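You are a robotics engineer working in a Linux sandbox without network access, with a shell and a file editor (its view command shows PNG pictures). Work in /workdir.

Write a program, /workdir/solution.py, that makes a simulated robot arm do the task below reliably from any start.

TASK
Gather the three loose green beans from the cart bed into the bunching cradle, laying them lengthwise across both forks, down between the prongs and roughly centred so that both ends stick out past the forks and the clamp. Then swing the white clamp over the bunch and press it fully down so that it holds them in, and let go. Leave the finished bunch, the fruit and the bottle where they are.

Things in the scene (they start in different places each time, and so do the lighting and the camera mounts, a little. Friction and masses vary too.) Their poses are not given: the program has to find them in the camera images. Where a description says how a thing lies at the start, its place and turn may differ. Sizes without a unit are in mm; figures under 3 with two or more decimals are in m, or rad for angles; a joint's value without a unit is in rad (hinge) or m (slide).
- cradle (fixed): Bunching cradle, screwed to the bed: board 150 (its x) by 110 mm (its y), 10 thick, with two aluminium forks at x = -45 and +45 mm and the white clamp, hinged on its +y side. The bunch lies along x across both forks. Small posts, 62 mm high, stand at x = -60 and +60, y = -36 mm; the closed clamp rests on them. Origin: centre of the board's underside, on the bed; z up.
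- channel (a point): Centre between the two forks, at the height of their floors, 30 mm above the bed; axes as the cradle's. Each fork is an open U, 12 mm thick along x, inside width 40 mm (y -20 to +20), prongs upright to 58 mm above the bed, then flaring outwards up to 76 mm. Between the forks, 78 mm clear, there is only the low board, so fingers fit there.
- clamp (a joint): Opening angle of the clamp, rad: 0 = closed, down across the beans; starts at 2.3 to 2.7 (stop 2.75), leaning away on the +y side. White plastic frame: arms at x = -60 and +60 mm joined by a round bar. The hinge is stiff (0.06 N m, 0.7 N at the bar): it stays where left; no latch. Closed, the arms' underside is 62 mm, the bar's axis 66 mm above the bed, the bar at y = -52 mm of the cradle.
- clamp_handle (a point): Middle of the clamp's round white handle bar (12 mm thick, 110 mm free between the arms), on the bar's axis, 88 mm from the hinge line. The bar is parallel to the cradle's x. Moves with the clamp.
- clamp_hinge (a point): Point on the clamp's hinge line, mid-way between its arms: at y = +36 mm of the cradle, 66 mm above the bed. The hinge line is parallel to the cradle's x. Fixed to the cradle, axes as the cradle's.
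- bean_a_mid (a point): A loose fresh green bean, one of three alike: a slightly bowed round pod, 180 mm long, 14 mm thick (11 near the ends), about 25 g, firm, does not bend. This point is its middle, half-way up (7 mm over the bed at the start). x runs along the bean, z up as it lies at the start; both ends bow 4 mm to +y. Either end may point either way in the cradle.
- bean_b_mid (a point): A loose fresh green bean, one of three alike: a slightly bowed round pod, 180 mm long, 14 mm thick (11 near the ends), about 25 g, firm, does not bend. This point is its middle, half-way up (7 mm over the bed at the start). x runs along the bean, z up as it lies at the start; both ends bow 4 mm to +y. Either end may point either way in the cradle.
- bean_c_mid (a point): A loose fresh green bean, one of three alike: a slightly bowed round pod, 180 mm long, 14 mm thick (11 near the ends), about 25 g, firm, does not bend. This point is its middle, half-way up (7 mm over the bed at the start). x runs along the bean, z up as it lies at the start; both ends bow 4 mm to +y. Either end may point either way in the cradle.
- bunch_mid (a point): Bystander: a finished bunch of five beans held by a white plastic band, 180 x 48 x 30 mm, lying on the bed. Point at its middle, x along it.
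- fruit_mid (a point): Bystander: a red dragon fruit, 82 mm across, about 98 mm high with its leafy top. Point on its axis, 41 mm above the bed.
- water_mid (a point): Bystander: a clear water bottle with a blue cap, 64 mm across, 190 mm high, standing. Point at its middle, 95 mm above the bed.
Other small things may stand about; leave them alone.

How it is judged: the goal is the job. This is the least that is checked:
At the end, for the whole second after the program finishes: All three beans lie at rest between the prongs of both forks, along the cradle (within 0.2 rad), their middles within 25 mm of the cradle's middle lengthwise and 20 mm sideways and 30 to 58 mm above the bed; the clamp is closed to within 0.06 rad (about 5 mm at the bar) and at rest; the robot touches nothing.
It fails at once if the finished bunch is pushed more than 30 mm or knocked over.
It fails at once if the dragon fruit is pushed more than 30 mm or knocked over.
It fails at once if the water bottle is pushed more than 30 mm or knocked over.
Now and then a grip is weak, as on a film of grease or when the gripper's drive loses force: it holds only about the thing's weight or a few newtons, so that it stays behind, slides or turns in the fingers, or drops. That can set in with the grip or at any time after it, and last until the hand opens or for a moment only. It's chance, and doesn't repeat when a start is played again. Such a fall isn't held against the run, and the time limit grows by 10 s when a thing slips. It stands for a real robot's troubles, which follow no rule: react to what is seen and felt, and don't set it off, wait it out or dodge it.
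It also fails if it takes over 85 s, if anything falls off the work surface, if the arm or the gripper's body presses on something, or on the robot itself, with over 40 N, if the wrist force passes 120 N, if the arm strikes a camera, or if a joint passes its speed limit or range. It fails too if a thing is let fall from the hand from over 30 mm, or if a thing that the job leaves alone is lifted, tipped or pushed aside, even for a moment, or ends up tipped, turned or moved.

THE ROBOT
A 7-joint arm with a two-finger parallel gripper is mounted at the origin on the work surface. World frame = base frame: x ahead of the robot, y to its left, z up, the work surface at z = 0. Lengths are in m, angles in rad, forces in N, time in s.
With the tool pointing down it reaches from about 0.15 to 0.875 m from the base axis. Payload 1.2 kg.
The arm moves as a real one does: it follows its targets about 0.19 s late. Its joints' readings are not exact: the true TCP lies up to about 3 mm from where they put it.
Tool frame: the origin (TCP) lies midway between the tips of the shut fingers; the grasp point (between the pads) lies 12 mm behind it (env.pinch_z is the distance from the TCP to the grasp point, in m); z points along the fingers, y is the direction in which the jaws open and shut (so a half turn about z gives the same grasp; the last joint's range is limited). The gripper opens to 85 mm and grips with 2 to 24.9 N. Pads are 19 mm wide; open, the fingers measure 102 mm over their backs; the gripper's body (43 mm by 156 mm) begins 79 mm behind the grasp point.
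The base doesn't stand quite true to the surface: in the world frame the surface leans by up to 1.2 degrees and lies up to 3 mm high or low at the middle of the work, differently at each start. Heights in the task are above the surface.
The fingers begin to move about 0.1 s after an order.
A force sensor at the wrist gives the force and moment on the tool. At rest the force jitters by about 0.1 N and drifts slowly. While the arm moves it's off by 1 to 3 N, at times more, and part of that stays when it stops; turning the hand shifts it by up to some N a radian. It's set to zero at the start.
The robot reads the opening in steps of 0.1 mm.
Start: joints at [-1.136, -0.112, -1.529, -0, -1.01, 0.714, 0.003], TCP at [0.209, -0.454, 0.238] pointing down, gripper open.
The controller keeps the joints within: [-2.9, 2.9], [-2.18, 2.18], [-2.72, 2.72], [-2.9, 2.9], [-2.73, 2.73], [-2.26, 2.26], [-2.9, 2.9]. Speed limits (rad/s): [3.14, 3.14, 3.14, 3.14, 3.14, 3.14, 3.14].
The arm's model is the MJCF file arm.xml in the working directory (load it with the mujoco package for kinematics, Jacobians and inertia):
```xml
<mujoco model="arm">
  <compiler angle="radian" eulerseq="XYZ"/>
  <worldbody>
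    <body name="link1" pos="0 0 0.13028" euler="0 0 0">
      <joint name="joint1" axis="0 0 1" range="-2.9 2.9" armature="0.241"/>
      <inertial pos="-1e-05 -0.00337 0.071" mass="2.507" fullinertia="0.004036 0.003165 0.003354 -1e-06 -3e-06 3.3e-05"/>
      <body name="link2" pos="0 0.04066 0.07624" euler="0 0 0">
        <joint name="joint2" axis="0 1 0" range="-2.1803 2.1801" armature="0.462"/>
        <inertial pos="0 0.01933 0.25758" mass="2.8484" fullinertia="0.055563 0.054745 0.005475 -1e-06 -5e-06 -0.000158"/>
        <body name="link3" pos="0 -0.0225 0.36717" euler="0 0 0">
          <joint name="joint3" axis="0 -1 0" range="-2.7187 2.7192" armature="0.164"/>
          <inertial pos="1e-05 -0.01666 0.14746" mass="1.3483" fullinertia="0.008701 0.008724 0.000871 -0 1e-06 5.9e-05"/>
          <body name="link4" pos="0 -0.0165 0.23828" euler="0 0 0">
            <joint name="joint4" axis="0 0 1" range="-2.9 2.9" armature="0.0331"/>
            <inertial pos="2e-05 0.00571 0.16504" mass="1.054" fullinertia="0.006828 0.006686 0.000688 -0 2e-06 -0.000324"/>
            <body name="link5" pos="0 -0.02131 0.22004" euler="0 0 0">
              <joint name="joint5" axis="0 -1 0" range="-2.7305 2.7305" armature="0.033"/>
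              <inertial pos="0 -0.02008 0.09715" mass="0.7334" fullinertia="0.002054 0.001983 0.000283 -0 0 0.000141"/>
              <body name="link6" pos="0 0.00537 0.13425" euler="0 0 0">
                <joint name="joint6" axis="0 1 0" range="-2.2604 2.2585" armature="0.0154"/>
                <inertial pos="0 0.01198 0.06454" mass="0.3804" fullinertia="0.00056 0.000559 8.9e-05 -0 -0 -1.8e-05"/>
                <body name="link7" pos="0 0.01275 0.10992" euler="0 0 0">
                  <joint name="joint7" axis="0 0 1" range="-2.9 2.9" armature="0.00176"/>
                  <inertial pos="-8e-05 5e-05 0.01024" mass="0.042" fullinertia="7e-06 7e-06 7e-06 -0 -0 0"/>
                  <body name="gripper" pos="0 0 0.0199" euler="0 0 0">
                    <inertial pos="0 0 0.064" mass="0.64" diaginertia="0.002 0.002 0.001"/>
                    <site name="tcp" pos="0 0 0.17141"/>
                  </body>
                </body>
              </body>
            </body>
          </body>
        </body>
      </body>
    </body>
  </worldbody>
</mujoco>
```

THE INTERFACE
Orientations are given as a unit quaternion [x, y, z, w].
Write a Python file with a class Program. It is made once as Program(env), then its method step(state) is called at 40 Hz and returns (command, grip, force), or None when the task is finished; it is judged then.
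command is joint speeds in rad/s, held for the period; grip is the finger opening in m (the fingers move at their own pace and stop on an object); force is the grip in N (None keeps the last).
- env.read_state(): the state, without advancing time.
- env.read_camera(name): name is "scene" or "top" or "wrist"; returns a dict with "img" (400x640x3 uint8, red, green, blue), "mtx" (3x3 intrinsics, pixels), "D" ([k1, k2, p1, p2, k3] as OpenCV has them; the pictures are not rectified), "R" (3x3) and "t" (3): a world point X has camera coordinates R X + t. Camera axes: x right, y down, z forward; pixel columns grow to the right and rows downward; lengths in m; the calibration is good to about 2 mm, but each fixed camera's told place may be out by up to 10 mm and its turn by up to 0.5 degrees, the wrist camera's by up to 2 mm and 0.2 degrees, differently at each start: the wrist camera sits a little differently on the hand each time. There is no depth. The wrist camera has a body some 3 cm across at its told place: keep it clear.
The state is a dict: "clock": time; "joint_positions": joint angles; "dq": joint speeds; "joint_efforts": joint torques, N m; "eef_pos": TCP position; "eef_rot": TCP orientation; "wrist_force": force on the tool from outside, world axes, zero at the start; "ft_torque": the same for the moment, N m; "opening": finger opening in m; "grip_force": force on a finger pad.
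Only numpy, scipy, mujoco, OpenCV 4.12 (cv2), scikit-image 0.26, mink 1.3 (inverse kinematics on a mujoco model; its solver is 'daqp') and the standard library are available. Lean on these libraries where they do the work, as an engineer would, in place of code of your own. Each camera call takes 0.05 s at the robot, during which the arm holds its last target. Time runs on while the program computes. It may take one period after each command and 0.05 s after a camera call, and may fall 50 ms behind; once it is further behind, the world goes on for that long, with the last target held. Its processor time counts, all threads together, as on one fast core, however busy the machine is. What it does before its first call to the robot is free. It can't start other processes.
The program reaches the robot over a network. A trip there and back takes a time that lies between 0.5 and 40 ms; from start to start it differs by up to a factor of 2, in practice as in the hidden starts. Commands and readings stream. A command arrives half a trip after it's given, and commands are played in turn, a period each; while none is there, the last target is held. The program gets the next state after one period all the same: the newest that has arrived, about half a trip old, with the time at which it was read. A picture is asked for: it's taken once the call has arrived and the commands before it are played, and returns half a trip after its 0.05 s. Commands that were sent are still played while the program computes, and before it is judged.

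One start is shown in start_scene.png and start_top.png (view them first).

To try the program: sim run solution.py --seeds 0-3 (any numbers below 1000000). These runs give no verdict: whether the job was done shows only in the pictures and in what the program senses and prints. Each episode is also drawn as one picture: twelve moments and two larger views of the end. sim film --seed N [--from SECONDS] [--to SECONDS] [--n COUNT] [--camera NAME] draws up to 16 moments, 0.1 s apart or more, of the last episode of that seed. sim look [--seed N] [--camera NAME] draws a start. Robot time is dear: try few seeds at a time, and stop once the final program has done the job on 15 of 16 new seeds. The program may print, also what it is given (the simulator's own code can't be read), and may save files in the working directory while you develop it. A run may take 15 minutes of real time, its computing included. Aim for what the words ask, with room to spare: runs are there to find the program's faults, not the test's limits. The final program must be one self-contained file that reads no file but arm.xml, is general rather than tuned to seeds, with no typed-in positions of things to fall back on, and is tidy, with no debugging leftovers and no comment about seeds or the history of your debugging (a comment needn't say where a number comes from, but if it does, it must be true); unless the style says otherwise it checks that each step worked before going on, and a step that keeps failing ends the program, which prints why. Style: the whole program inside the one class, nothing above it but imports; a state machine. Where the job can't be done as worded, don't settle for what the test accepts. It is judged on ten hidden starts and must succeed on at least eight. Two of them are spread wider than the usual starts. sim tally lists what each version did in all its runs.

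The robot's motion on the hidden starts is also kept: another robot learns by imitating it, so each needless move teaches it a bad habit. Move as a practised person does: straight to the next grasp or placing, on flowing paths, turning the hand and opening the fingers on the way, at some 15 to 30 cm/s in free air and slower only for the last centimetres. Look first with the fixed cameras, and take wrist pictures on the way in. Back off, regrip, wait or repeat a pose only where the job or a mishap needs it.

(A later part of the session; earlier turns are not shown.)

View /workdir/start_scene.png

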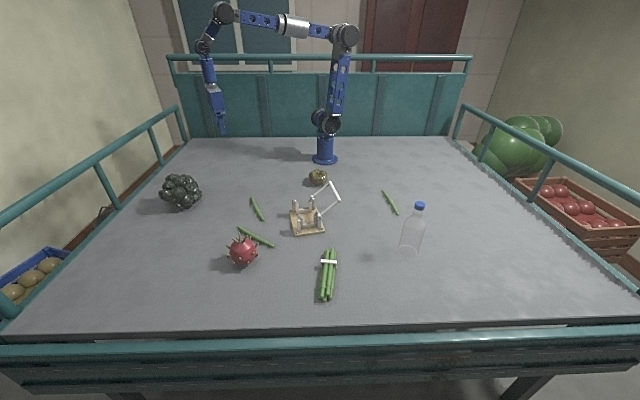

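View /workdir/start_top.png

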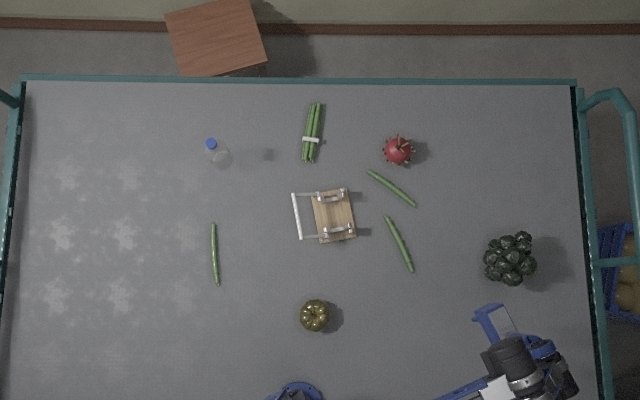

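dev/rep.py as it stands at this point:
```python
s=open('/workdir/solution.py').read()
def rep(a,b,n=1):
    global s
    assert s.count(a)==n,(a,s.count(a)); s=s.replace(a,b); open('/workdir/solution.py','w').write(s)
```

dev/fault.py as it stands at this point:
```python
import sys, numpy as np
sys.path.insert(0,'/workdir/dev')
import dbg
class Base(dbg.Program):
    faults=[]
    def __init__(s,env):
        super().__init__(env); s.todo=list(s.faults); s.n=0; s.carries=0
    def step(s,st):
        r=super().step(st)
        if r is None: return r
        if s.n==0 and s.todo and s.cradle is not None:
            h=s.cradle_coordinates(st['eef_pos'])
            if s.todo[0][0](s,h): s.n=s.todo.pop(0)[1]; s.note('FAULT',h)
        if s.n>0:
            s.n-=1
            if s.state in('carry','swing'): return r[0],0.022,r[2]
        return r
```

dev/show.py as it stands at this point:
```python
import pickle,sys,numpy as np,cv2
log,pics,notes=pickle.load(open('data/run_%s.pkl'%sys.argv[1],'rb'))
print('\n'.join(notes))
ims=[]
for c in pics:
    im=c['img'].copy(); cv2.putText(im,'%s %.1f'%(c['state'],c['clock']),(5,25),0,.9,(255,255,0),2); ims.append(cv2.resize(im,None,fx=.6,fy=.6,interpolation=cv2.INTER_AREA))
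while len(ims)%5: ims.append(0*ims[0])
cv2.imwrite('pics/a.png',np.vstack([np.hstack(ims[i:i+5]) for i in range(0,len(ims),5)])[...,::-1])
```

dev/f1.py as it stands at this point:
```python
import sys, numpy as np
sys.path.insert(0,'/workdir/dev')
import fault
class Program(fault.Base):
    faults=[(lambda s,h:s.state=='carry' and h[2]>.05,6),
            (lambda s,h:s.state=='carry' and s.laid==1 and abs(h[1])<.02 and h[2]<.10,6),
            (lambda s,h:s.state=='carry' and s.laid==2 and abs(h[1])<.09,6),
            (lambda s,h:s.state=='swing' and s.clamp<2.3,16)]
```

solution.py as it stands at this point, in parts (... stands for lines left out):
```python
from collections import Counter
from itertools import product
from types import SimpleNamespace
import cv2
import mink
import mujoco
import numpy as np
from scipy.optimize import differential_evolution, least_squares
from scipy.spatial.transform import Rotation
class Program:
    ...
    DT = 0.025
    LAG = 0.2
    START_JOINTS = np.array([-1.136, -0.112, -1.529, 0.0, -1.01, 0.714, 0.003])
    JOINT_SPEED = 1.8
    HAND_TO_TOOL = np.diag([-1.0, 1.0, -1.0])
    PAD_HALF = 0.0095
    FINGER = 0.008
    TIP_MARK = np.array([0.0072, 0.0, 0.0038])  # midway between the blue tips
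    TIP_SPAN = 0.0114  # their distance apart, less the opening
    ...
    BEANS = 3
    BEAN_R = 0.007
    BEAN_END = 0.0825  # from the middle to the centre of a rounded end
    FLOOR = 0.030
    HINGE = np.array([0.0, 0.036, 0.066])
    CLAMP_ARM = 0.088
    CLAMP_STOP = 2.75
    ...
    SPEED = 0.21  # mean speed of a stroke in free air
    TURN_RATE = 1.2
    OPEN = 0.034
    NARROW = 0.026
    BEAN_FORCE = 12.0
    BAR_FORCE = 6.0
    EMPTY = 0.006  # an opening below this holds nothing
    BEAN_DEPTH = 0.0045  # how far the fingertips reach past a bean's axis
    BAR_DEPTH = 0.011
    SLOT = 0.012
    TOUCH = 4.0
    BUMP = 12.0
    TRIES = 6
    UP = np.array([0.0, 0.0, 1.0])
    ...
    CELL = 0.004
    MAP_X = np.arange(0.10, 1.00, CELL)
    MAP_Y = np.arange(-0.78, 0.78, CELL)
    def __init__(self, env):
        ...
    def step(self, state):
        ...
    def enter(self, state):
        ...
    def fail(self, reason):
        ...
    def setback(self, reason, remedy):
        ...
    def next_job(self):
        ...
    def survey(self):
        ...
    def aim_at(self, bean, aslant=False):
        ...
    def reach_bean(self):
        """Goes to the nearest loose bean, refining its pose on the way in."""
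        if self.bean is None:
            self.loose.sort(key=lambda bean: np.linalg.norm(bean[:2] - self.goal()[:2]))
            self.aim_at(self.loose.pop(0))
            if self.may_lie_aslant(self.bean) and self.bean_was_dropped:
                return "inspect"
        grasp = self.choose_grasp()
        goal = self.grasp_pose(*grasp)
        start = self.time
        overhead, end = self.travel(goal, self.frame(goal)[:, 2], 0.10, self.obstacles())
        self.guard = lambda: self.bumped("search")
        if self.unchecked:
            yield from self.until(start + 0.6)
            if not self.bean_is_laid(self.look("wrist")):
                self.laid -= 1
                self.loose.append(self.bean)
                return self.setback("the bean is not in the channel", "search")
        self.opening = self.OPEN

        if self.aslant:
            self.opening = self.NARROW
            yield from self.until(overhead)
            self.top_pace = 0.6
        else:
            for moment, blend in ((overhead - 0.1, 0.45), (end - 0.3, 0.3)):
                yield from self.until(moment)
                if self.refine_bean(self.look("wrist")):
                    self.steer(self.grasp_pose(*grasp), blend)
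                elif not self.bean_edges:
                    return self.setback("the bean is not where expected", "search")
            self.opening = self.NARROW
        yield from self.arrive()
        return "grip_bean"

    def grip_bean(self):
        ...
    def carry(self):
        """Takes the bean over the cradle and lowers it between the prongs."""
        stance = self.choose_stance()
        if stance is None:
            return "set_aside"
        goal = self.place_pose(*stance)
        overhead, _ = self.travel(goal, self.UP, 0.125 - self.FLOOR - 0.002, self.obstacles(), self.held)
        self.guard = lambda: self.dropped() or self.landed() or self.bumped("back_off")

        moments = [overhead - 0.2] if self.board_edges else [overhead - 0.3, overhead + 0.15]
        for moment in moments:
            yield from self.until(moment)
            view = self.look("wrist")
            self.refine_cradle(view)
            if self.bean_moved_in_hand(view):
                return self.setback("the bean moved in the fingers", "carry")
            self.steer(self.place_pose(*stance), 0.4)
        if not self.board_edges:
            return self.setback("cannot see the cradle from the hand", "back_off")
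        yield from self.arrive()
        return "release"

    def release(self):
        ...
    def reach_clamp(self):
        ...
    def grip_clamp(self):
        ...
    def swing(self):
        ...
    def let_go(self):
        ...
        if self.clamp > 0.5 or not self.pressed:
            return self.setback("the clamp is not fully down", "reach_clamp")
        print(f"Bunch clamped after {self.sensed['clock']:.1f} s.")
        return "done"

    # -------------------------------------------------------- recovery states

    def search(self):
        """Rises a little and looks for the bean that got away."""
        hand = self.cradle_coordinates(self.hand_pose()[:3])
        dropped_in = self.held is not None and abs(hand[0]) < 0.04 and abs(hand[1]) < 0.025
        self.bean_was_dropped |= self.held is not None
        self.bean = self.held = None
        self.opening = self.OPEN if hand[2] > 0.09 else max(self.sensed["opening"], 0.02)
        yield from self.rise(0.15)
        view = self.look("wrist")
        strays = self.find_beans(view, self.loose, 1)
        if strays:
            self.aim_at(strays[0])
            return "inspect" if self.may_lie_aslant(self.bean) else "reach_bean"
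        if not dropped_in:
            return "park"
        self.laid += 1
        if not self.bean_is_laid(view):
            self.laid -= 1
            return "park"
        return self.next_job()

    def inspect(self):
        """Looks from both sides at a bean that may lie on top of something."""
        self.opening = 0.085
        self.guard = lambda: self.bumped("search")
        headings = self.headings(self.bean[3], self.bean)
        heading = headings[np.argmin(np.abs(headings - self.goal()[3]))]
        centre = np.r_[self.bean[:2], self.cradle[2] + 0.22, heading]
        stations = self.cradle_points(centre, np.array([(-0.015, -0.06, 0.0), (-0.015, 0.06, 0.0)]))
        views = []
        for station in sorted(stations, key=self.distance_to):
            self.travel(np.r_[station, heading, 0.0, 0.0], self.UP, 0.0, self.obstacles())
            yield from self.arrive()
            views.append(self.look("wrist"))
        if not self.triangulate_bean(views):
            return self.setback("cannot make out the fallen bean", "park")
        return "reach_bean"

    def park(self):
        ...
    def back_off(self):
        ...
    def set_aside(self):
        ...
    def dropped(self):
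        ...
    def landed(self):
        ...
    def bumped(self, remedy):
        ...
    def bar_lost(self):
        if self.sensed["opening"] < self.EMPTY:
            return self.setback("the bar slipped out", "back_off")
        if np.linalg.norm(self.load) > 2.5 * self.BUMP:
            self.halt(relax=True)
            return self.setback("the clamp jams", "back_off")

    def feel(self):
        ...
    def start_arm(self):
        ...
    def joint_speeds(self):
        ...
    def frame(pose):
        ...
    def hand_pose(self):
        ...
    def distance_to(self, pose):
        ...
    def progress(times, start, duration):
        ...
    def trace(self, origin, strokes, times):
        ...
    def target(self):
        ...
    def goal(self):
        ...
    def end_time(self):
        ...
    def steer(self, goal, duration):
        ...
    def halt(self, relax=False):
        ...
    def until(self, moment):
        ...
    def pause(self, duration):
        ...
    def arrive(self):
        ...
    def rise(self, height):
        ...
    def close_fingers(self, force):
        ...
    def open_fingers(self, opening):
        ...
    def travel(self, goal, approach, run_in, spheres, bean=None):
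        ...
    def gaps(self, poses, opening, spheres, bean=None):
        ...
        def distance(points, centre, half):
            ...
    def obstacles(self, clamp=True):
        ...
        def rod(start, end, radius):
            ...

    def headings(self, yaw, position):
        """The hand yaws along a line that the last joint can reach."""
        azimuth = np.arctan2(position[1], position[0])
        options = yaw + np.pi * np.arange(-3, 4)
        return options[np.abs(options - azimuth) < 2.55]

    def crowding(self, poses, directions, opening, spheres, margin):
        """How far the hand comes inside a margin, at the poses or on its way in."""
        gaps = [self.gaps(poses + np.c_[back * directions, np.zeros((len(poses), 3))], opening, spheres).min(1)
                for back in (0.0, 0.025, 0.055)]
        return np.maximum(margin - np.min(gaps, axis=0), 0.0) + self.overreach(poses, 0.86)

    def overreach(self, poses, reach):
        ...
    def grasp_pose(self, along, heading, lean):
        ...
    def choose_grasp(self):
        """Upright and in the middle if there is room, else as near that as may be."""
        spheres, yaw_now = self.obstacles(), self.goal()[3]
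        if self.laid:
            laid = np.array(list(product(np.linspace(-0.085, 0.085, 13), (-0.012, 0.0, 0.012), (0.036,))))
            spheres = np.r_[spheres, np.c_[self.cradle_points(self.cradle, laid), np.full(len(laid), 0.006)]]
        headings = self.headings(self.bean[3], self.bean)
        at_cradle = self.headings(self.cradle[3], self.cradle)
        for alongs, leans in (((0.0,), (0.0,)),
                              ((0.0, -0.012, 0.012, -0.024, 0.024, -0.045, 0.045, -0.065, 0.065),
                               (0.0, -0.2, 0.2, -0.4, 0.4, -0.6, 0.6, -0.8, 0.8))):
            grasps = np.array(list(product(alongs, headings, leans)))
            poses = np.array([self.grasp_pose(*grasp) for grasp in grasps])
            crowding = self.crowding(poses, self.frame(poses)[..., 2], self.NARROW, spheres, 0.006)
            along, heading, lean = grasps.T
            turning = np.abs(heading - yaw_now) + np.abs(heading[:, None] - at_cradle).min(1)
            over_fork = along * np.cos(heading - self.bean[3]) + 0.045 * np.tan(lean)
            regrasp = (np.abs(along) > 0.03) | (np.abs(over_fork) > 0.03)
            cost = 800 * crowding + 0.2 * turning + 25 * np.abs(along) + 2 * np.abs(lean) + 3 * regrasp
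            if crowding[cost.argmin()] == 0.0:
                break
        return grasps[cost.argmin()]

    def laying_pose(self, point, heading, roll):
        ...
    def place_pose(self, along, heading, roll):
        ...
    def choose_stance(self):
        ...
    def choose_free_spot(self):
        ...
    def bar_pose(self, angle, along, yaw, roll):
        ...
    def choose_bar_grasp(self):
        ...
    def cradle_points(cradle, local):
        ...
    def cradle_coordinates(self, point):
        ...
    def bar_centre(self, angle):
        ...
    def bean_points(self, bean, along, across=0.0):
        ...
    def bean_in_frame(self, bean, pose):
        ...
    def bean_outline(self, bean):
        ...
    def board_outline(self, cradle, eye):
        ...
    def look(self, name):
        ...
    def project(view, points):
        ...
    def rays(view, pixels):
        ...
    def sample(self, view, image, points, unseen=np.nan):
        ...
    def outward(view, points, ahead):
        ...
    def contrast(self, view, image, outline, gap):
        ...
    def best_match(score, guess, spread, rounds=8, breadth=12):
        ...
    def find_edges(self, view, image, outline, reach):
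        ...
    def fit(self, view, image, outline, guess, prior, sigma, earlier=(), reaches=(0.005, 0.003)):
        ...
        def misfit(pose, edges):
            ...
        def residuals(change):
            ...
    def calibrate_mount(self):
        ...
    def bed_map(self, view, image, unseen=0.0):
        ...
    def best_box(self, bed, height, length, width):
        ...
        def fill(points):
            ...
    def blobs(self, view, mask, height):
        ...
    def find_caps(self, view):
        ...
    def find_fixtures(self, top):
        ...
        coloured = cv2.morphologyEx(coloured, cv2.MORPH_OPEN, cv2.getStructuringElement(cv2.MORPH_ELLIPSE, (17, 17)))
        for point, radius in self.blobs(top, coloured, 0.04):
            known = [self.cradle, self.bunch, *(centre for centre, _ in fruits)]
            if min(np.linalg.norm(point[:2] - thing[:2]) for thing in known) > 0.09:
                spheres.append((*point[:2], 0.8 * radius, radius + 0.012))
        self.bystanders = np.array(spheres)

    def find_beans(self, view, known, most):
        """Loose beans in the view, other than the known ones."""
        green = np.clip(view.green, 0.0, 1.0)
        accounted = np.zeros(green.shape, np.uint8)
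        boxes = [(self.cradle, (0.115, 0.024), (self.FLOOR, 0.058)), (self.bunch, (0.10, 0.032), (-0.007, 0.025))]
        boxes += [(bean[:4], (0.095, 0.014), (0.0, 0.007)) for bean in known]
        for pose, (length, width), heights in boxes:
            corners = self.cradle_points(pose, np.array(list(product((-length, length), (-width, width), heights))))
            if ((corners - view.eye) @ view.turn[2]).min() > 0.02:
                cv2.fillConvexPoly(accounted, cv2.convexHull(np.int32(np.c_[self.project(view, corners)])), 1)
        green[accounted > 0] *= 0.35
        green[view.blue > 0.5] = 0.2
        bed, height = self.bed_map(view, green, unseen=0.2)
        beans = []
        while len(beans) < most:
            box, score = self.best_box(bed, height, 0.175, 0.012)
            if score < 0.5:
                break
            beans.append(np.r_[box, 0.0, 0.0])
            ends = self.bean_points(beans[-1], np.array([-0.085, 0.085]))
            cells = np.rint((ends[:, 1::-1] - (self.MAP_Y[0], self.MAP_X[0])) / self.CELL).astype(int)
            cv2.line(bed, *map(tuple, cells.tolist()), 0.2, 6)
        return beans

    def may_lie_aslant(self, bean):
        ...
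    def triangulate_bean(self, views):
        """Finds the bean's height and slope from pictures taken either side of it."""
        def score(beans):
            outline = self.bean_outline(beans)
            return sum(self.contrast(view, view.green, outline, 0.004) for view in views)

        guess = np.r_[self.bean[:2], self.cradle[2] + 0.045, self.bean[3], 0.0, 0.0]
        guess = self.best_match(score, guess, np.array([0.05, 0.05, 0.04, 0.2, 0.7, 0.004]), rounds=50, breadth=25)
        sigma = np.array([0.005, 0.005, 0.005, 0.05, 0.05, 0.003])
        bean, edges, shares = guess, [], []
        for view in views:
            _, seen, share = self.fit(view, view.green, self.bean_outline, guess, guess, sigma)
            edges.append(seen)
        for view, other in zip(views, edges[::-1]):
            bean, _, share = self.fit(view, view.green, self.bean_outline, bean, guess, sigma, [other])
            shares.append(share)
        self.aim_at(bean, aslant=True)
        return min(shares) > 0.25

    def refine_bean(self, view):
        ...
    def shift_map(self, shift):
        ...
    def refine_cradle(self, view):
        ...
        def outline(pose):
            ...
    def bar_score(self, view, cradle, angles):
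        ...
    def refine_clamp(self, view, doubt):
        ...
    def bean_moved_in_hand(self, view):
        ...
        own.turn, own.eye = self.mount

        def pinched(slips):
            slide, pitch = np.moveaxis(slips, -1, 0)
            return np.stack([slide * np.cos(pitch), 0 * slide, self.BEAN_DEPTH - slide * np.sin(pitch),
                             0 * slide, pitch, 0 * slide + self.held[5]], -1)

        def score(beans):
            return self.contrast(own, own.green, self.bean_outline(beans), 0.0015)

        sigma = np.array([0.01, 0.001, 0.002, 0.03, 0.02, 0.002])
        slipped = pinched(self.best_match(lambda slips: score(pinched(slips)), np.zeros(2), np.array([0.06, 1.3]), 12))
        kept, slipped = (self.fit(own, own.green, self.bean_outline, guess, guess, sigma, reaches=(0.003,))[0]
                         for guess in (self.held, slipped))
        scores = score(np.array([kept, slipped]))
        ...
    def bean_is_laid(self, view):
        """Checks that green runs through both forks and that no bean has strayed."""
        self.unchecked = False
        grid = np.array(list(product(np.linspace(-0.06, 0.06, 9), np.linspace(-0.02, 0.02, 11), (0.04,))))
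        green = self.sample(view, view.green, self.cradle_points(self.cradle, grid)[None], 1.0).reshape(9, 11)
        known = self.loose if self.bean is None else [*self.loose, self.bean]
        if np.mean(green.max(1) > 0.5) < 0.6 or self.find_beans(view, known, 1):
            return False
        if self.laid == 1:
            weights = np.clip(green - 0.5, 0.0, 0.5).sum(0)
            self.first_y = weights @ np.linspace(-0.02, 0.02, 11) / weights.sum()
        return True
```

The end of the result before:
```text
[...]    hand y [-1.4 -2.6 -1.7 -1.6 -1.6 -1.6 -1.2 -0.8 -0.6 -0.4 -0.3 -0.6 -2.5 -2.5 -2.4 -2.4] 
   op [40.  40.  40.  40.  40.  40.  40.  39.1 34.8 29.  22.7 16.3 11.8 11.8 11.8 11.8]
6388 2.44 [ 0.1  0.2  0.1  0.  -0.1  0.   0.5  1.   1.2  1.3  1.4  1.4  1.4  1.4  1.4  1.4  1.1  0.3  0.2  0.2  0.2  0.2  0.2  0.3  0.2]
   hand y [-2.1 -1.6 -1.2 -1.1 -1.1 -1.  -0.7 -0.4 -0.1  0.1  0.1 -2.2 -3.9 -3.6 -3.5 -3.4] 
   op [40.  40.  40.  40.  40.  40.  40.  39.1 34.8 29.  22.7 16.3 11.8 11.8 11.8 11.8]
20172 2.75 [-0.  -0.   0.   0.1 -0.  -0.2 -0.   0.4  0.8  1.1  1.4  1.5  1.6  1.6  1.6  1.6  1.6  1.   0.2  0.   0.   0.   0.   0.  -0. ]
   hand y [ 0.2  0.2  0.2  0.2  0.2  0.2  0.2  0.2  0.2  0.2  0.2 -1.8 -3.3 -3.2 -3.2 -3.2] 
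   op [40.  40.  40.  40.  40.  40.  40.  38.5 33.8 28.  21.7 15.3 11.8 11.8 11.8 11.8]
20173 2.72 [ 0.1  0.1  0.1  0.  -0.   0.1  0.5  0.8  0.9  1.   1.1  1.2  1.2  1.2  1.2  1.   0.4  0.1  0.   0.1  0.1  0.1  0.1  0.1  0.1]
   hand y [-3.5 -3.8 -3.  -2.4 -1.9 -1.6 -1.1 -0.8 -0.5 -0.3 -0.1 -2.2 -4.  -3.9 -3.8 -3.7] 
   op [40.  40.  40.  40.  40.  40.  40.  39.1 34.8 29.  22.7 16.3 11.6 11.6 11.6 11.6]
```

```bash
cd /workdir; python - <<'E'
import sys; sys.path.insert(0,'dev')
from rep import rep
import rep as R
def between(a,b): s=R.s; i=s.index(a); return s[i:s.index(b,i)]
rep(between('    def search(self)','    def inspect'),'''    def search(self):
        """Rises and looks for the bean that got away."""
        along, across, height = self.cradle_coordinates(self.hand_pose()[:3])
        over_cradle = abs(along) < 0.1 and abs(across) < 0.09
        dropped_in = self.held is not None and abs(along) < 0.04 and abs(across) < 0.03
        self.bean_was_dropped |= self.held is not None
        self.bean = self.held = None
        self.opening = self.OPEN if height > 0.09 else max(self.sensed["opening"], 0.02)
        if over_cradle:
            overhead, end = self.travel(self.stations(self.cradle, [0.0])[0], self.UP, 0.0, self.obstacles())
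            yield from self.until(end - 0.3)
            self.opening = 0.085
            yield from self.arrive()
        else:
            yield from self.rise(0.15)

        view = self.look("wrist")
        strays = self.find_beans(view, self.loose, 1)
        if over_cradle and not strays:
            strays = self.find_overhang(view)
        if strays:
            self.aim_at(strays[0])
            return "inspect" if self.may_lie_aslant(self.bean) else "reach_bean"
        if dropped_in and self.bean_is_laid(view):
            self.laid += 1
            return self.next_job()
        return "park"

''')
rep("overhead, end = self.travel(self.stations","_, end = self.travel(self.stations")
rep(between('        headings = self.headings(self.bean[3], self.bean)\n        heading = headings','            yield from self.arrive()\n            views'),'''        views = []
        for station in sorted(self.stations(self.bean, [-0.06, 0.06]), key=self.distance_to):
            self.travel(station, self.UP, 0.0, self.obstacles())
''')
rep('''    def crowding(self''','''    def stations(self, thing, offsets):
        """Hand poses, offset sideways, from which the wrist camera sees a long thing whole."""
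        headings = self.headings(thing[3], thing)
        heading = headings[np.argmin(np.abs(headings - self.goal()[3]))]
        above = np.r_[thing[:2], self.cradle[2] + 0.22, heading]
        points = self.cradle_points(above, np.array([(0.0, offset, 0.0) for offset in offsets]))
        return [np.r_[point, heading, 0.0, 0.0] for point in points]

    def crowding(self''')
rep(between('    def find_beans','        green[view.blue > 0.5]'),'''    def unexplained_green(self, view, known):
        """Green, dimmed where the channel, the finished bunch or a known bean accounts for it."""
        green = np.clip(view.green, 0.0, 1.0)
        accounted = np.zeros(green.shape, np.uint8)
        boxes = [(self.cradle, (0.10, 0.024), (self.FLOOR, 0.058)), (self.bunch, (0.10, 0.032), (-0.007, 0.025))]
        boxes += [(bean[:4], (0.10, 0.014), (0.0, 0.007)) for bean in known]
        for pose, (length, width), heights in boxes:
            corners = self.cradle_points(pose, np.array(list(product((-length, length), (-width, width), heights))))
            if ((corners - view.eye) @ view.turn[2]).min() > 0.02:
                cv2.fillConvexPoly(accounted, cv2.convexHull(np.int32(np.c_[self.project(view, corners)])), 1)
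        green[accounted > 0] *= 0.35
        return green

    def find_overhang(self, view):
        """A bean, if any, that lies in the channel but sticks out too far at one end."""
        green = self.unexplained_green(view, self.loose)
        along, across = np.arange(0.112, 0.22, 0.002), np.arange(-0.05, 0.05, 0.002)
        for end in (-1, 1):
            grid = np.dstack(np.meshgrid(end * along, across, [0.04], indexing="ij"))
            seen = np.uint8(self.sample(view, green, self.cradle_points(self.cradle, grid), 0.0) > 0.6)
            _, labels = cv2.connectedComponents(cv2.morphologyEx(seen, cv2.MORPH_OPEN, np.ones((1, 4))))
            if labels[0].any():
                stub = grid[labels == labels[0].max()]
                tip = stub[end * stub[:, 0] > (end * stub[:, 0]).max() - 0.01].mean(0)
                axis = tip - (0.0, np.clip(tip[1], -0.012, 0.012), 0.04)
                middle = self.cradle_points(self.cradle, (tip - self.BEAN_END * axis / np.linalg.norm(axis))[None])[0]
                return [np.r_[middle, self.cradle[3] + np.arctan(axis[1] / axis[0]), 0.0, 0.0]]
        return []

    def find_beans(self, view, known, most):
        """Loose beans in the view, other than the known ones."""
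        green = self.unexplained_green(view, known)
''')
rep('''            return sum(self.contrast(view, view.green, outline, 0.004) for view in views)
''','''            return sum(self.contrast(view, green, outline, 0.004) for view, green in zip(views, greens))
''')
rep('''        def score(beans):
            outline = self.bean_outline(beans)
''','''        greens = [self.unexplained_green(view, self.loose) for view in views]

        def score(beans):
            outline = self.bean_outline(beans)
''')
rep('''        if self.laid == 1:
            weights''','''        if self.laid <= 1:
            weights''')
rep("(-0.012, 0.0, 0.012), (0.036,))))","(-0.012, 0.0, 0.012), (0.039,))))")
rep("np.full(len(laid), 0.006)","np.full(len(laid), 0.007)")
rep("-0.045, 0.045, -0.065, 0.065),","-0.045, 0.045, -0.06, 0.06, -0.073, 0.073),")
rep("return min(shares) > 0.25","return min(shares) > 0.15")
rep('''        bean, edges, shares = guess, [], []
        for view in views:
            _, seen, share = self.fit(view, view.green, self.bean_outline, guess, guess, sigma)
            edges.append(seen)
''','''        edges = [self.fit(view, view.green, self.bean_outline, guess, guess, sigma)[1] for view in views]
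        bean, shares = guess, []
''')
E
cat > dev/f2.py <<'E'
import sys, numpy as np
sys.path.insert(0,'/workdir/dev')
import fault
class Program(fault.Base):
    "second or third bean is dropped in, off centre; the bar is let slip"
    faults=[(lambda s,h:s.state=='carry' and s.off and abs(h[1])<.02 and h[2]<.085,6),
            (lambda s,h:s.state=='swing' and s.clamp<2.55,0)]
    off=0; used=0
    def place_pose(s,along,*a):
        s.off=(0.035 if s.cradle[1]>0 else -0.05) if s.laid==(1 if s.cradle[1]>0 else 2) and len(s.todo)==2 else 0
        return super().place_pose(along+s.off,*a)
    def choose_stance(s):
        r=super().choose_stance(); return np.array([0,s.cradle[3],0]) if s.off else r
    def bar_pose(s,angle,*a):
        p=super().bar_pose(angle,*a)
        if s.state=='swing' and not s.setbacks['the bar slipped out'] and angle<2.1: p[2]+=min(.025,(2.1-angle)*.08)
        return p
E
sim run dev/f2.py --seeds 8,9
```

```text
seed 8: ran (40.77 s, 0.2 s of it while the program computed)
  peaks (forces smoothed over 0.04 s; joint_speed as a share of its limit): {'wrist_N': 32.01, 'joint_speed': 0.26}
  printed:
    11.1 s, carry: the hand met something
    11.4 s, back_off: the bean slipped out
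    34.0 s, swing: the bar slipped out
    Bunch clamped after 39.4 s.
    /workdir/data/run_25900.pkl
seed 9: ran (28.68 s, 0.05 s of it while the program computed)
  peaks (forces smoothed over 0.04 s; joint_speed as a share of its limit): {'wrist_N': 16.25, 'joint_speed': 0.4}
  printed:
    22.2 s, swing: the bar slipped out
    Bunch clamped after 27.3 s.
    /workdir/data/run_25898.pkl
seed 8 drawn, picture: /workdir/pics/film_25_8.png
seed 9 drawn, picture: /workdir/pics/film_25_9.png
2 run
```

```bash
cd /workdir; python dev/show.py 25900 | cut -c1-150 | tail -n +19| grep -v -E "cradle"; cp pics/a.png pics/c.png; echo; python dev/show.py 25898 | tail -n +30| cut -c1-150
```

View /workdir/pics/c.png

View /workdir/pics/a.png

```text
9.02 -> carry err [-0.8  0.5 -1. ] F [3.4 0.7 1.3] op 13.6
9.02   stance [-0.014   0.1973  0.    ]
10.39   held False [ 0.0006  0.      0.0055  0.     -0.001  -0.0038] [ 0.0004  0.0002  0.0045 -0.0021  0.0009 -0.0037]
10.93 FAULT [ 0.0362 -0.0121  0.0841]
11.11 -> back_off err [0. 0. 0.] F [-1.   4.8 17.3] op 15.1
11.41 -> search err [ -1.6   0.7 -34.6] F [ 3.2  0.6 -0.9] op 4.1
12.56 -> inspect err [ 0.4  0.  -0.7] F [ 2.8  0.6 -0.3] op 41.5
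14.75   tri True [0.5987 0.0222 0.0395 0.1237 0.     0.    ] [ 0.5991  0.0257  0.0354  0.1051 -0.0028 -0.0039]
14.75 -> reach_bean err [-0.3  0.4 -0.7] F [ 2.8  0.5 -0.4] op 84.6
14.75   grasp [0.073  0.1051 0.    ]
16.82 -> grip_bean err [-0.1 -1.9  1.7] F [2.6 0.2 0.3] op 26.0
17.12 -> carry err [-0.3 -2.3 -0.6] F [2.9 2.9 0.5] op 11.6
17.12   stance None
17.12 -> set_aside err [-0.3 -2.3 -0.6] F [2.9 2.9 0.5] op 11.6
19.32 -> reach_bean err [-0.5  0.1 -1.1] F [ 3.1  0.4 -0.1] op 14.2
19.32   grasp [0.     0.1051 0.    ]
20.00   bean True [ 0.6243 -0.113   0.0073  0.1758  0.0003 -0.0037] z 0.074
20.62   bean True [ 0.6245 -0.1131  0.0069  0.1754  0.0003 -0.0037] z 0.052
21.13 -> grip_bean err [-0.1 -0.1  3. ] F [ 2.7  0.3 -0.3] op 26.0
21.43 -> carry err [-1.1  0.1 -1.2] F [2.9 0.6 0.7] op 13.6
21.43   stance [0.     0.1964 0.    ]
22.33   held False [ 0.001   0.      0.0057  0.     -0.0016 -0.0037] [ 0.0011  0.0002  0.0046 -0.0029 -0.0003 -0.0035]
23.33 -> release err [-0.4 -1.   2.2] F [ 2.3 -0.2 -1. ] op 13.6
23.53 -> reach_bean err [-0.6 -1.1 -0.7] F [ 2.6 -1.   0.1] op 16.5
23.53   grasp [0.    1.309 0.   ]
24.16   laid True 0.0106
26.10   bean True [0.378  0.468  0.0073 1.2841 0.0003 0.0038] z 0.118
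26.64   bean True [0.3779 0.4675 0.0072 1.2832 0.0005 0.0038] z 0.054
27.16 -> grip_bean err [-0.3  0.1  2.9] F [ 3.7  2.5 -0.5] op 26.0
27.46 -> carry err [-0.3 -0.4 -0.9] F [3.5 2.7 0.9] op 13.6
27.46   stance [0.    0.196 0.   ]
29.76   held False [ 0.0005  0.      0.0054  0.     -0.0003  0.0038] [-0.0007 -0.0001  0.0047 -0.0023 -0.0005  0.0043]
30.76 -> release err [-0.1  0.3  2.6] F [ 3.2  0.1 -0.9] op 13.6
30.96 -> reach_clamp err [-0.   0.2 -0.2] F [2.7 0.6 0.2] op 16.5
30.96   bar [0.     0.1953 0.    ]
31.58   laid True 0.0106
32.00   clamp 2.75 2.75
32.64 -> grip_clamp err [-0.5  0.4  2.5] F [ 2.5  1.  -0. ] op 40.0
33.07 -> swing err [ 0.1 -3.5 -0.9] F [ 2.9 -0.1  0.1] op 11.8
33.32 FAULT [-0.0005  0.114   0.0876]
33.99 -> back_off err [-11.3  37.2  -7.2] F [2.4 1.2 3.5] op 4.8
34.89   clamp 1.33 1.83
34.89 -> reach_clamp err [-0.   0.4 -2.5] F [2.4 0.8 0. ] op 33.9
34.89   bar [0.     0.1957 0.    ]
35.43   clamp 1.83 1.82
36.08 -> grip_clamp err [-0.3  0.7  2.7] F [3.3 0.  0.3] op 40.0
36.51 -> swing err [-0.5 -0.6 -1.3] F [ 2.5  1.5 -0.5] op 11.8
38.16 -> let_go err [-0.1 -0.4  4.9] F [1.3 0.7 6.5] op 11.8
39.36   clamp 0.00 0.00
39.36 -> done err [-0.4 -1.6 -2.3] F [2.8 0.2 0.1] op 20.0

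15.31 -> carry err [-0.9 -0.5 -0.9] F [-1.8  1.1  0.8] op 13.6
15.31   stance [-0.014   0.1928  0.    ]
17.68   cradle 4 [ 0.6524 -0.0747 -0.001   0.1913] at [-0.0476  0.0336  0.1398]
17.68   held False [ 0.0006  0.      0.0054  0.     -0.0014 -0.0038] [-0.0004  0.0001  0.0051 -0.0043 -0.0019 -0.0035]
18.27 FAULT [-0.0488  0.0017  0.0836]
18.64 -> release err [0.1 0.4 2.2] F [-1.1  0.9 -0.3] op 13.9
18.94 -> reach_clamp err [-1.   0.2 -0.4] F [-0.5  2.2  0.2] op 16.8
18.94   bar [0.     0.1913 0.    ]
19.57   laid True 0.0113
20.02   clamp 2.65 2.72
20.80 -> grip_clamp err [-0.2 -2.7  0.3] F [-0.5  1.6 -0.3] op 40.0
21.20 -> swing err [ 0.1 -4.2 -1.4] F [-0.2 -1.2 -3.1] op 11.6
21.43 FAULT [-0.0007  0.1125  0.0893]
22.20 -> back_off err [-11.6  38.1  -1.6] F [-3.1  2.2  0.9] op 5.7
23.10   cradle 5 [ 0.6528 -0.0746 -0.0006  0.1912] at [0.0002 0.0007 0.1869]
23.10   clamp 1.16 1.68
23.10 -> reach_clamp err [ 0.6  0.2 -2.8] F [-0.8  0.8  0.7] op 33.9
23.10   bar [0.     0.1912 0.    ]
23.63   clamp 1.68 1.67
24.32 -> grip_clamp err [-0.4 -2.3  1.9] F [-0.5  1.7  0. ] op 40.0
24.72 -> swing err [-0.9 -1.3 -1.5] F [-0.5  1.1  0.2] op 11.8
26.17 -> let_go err [-1.1 -0.   6. ] F [-6.1  2.8  9. ] op 11.8
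27.29   clamp 0.00 0.00
27.29 -> done err [ 0.  -1.3 -2.5] F [-0.2  1.3 -0. ] op 20.0
```

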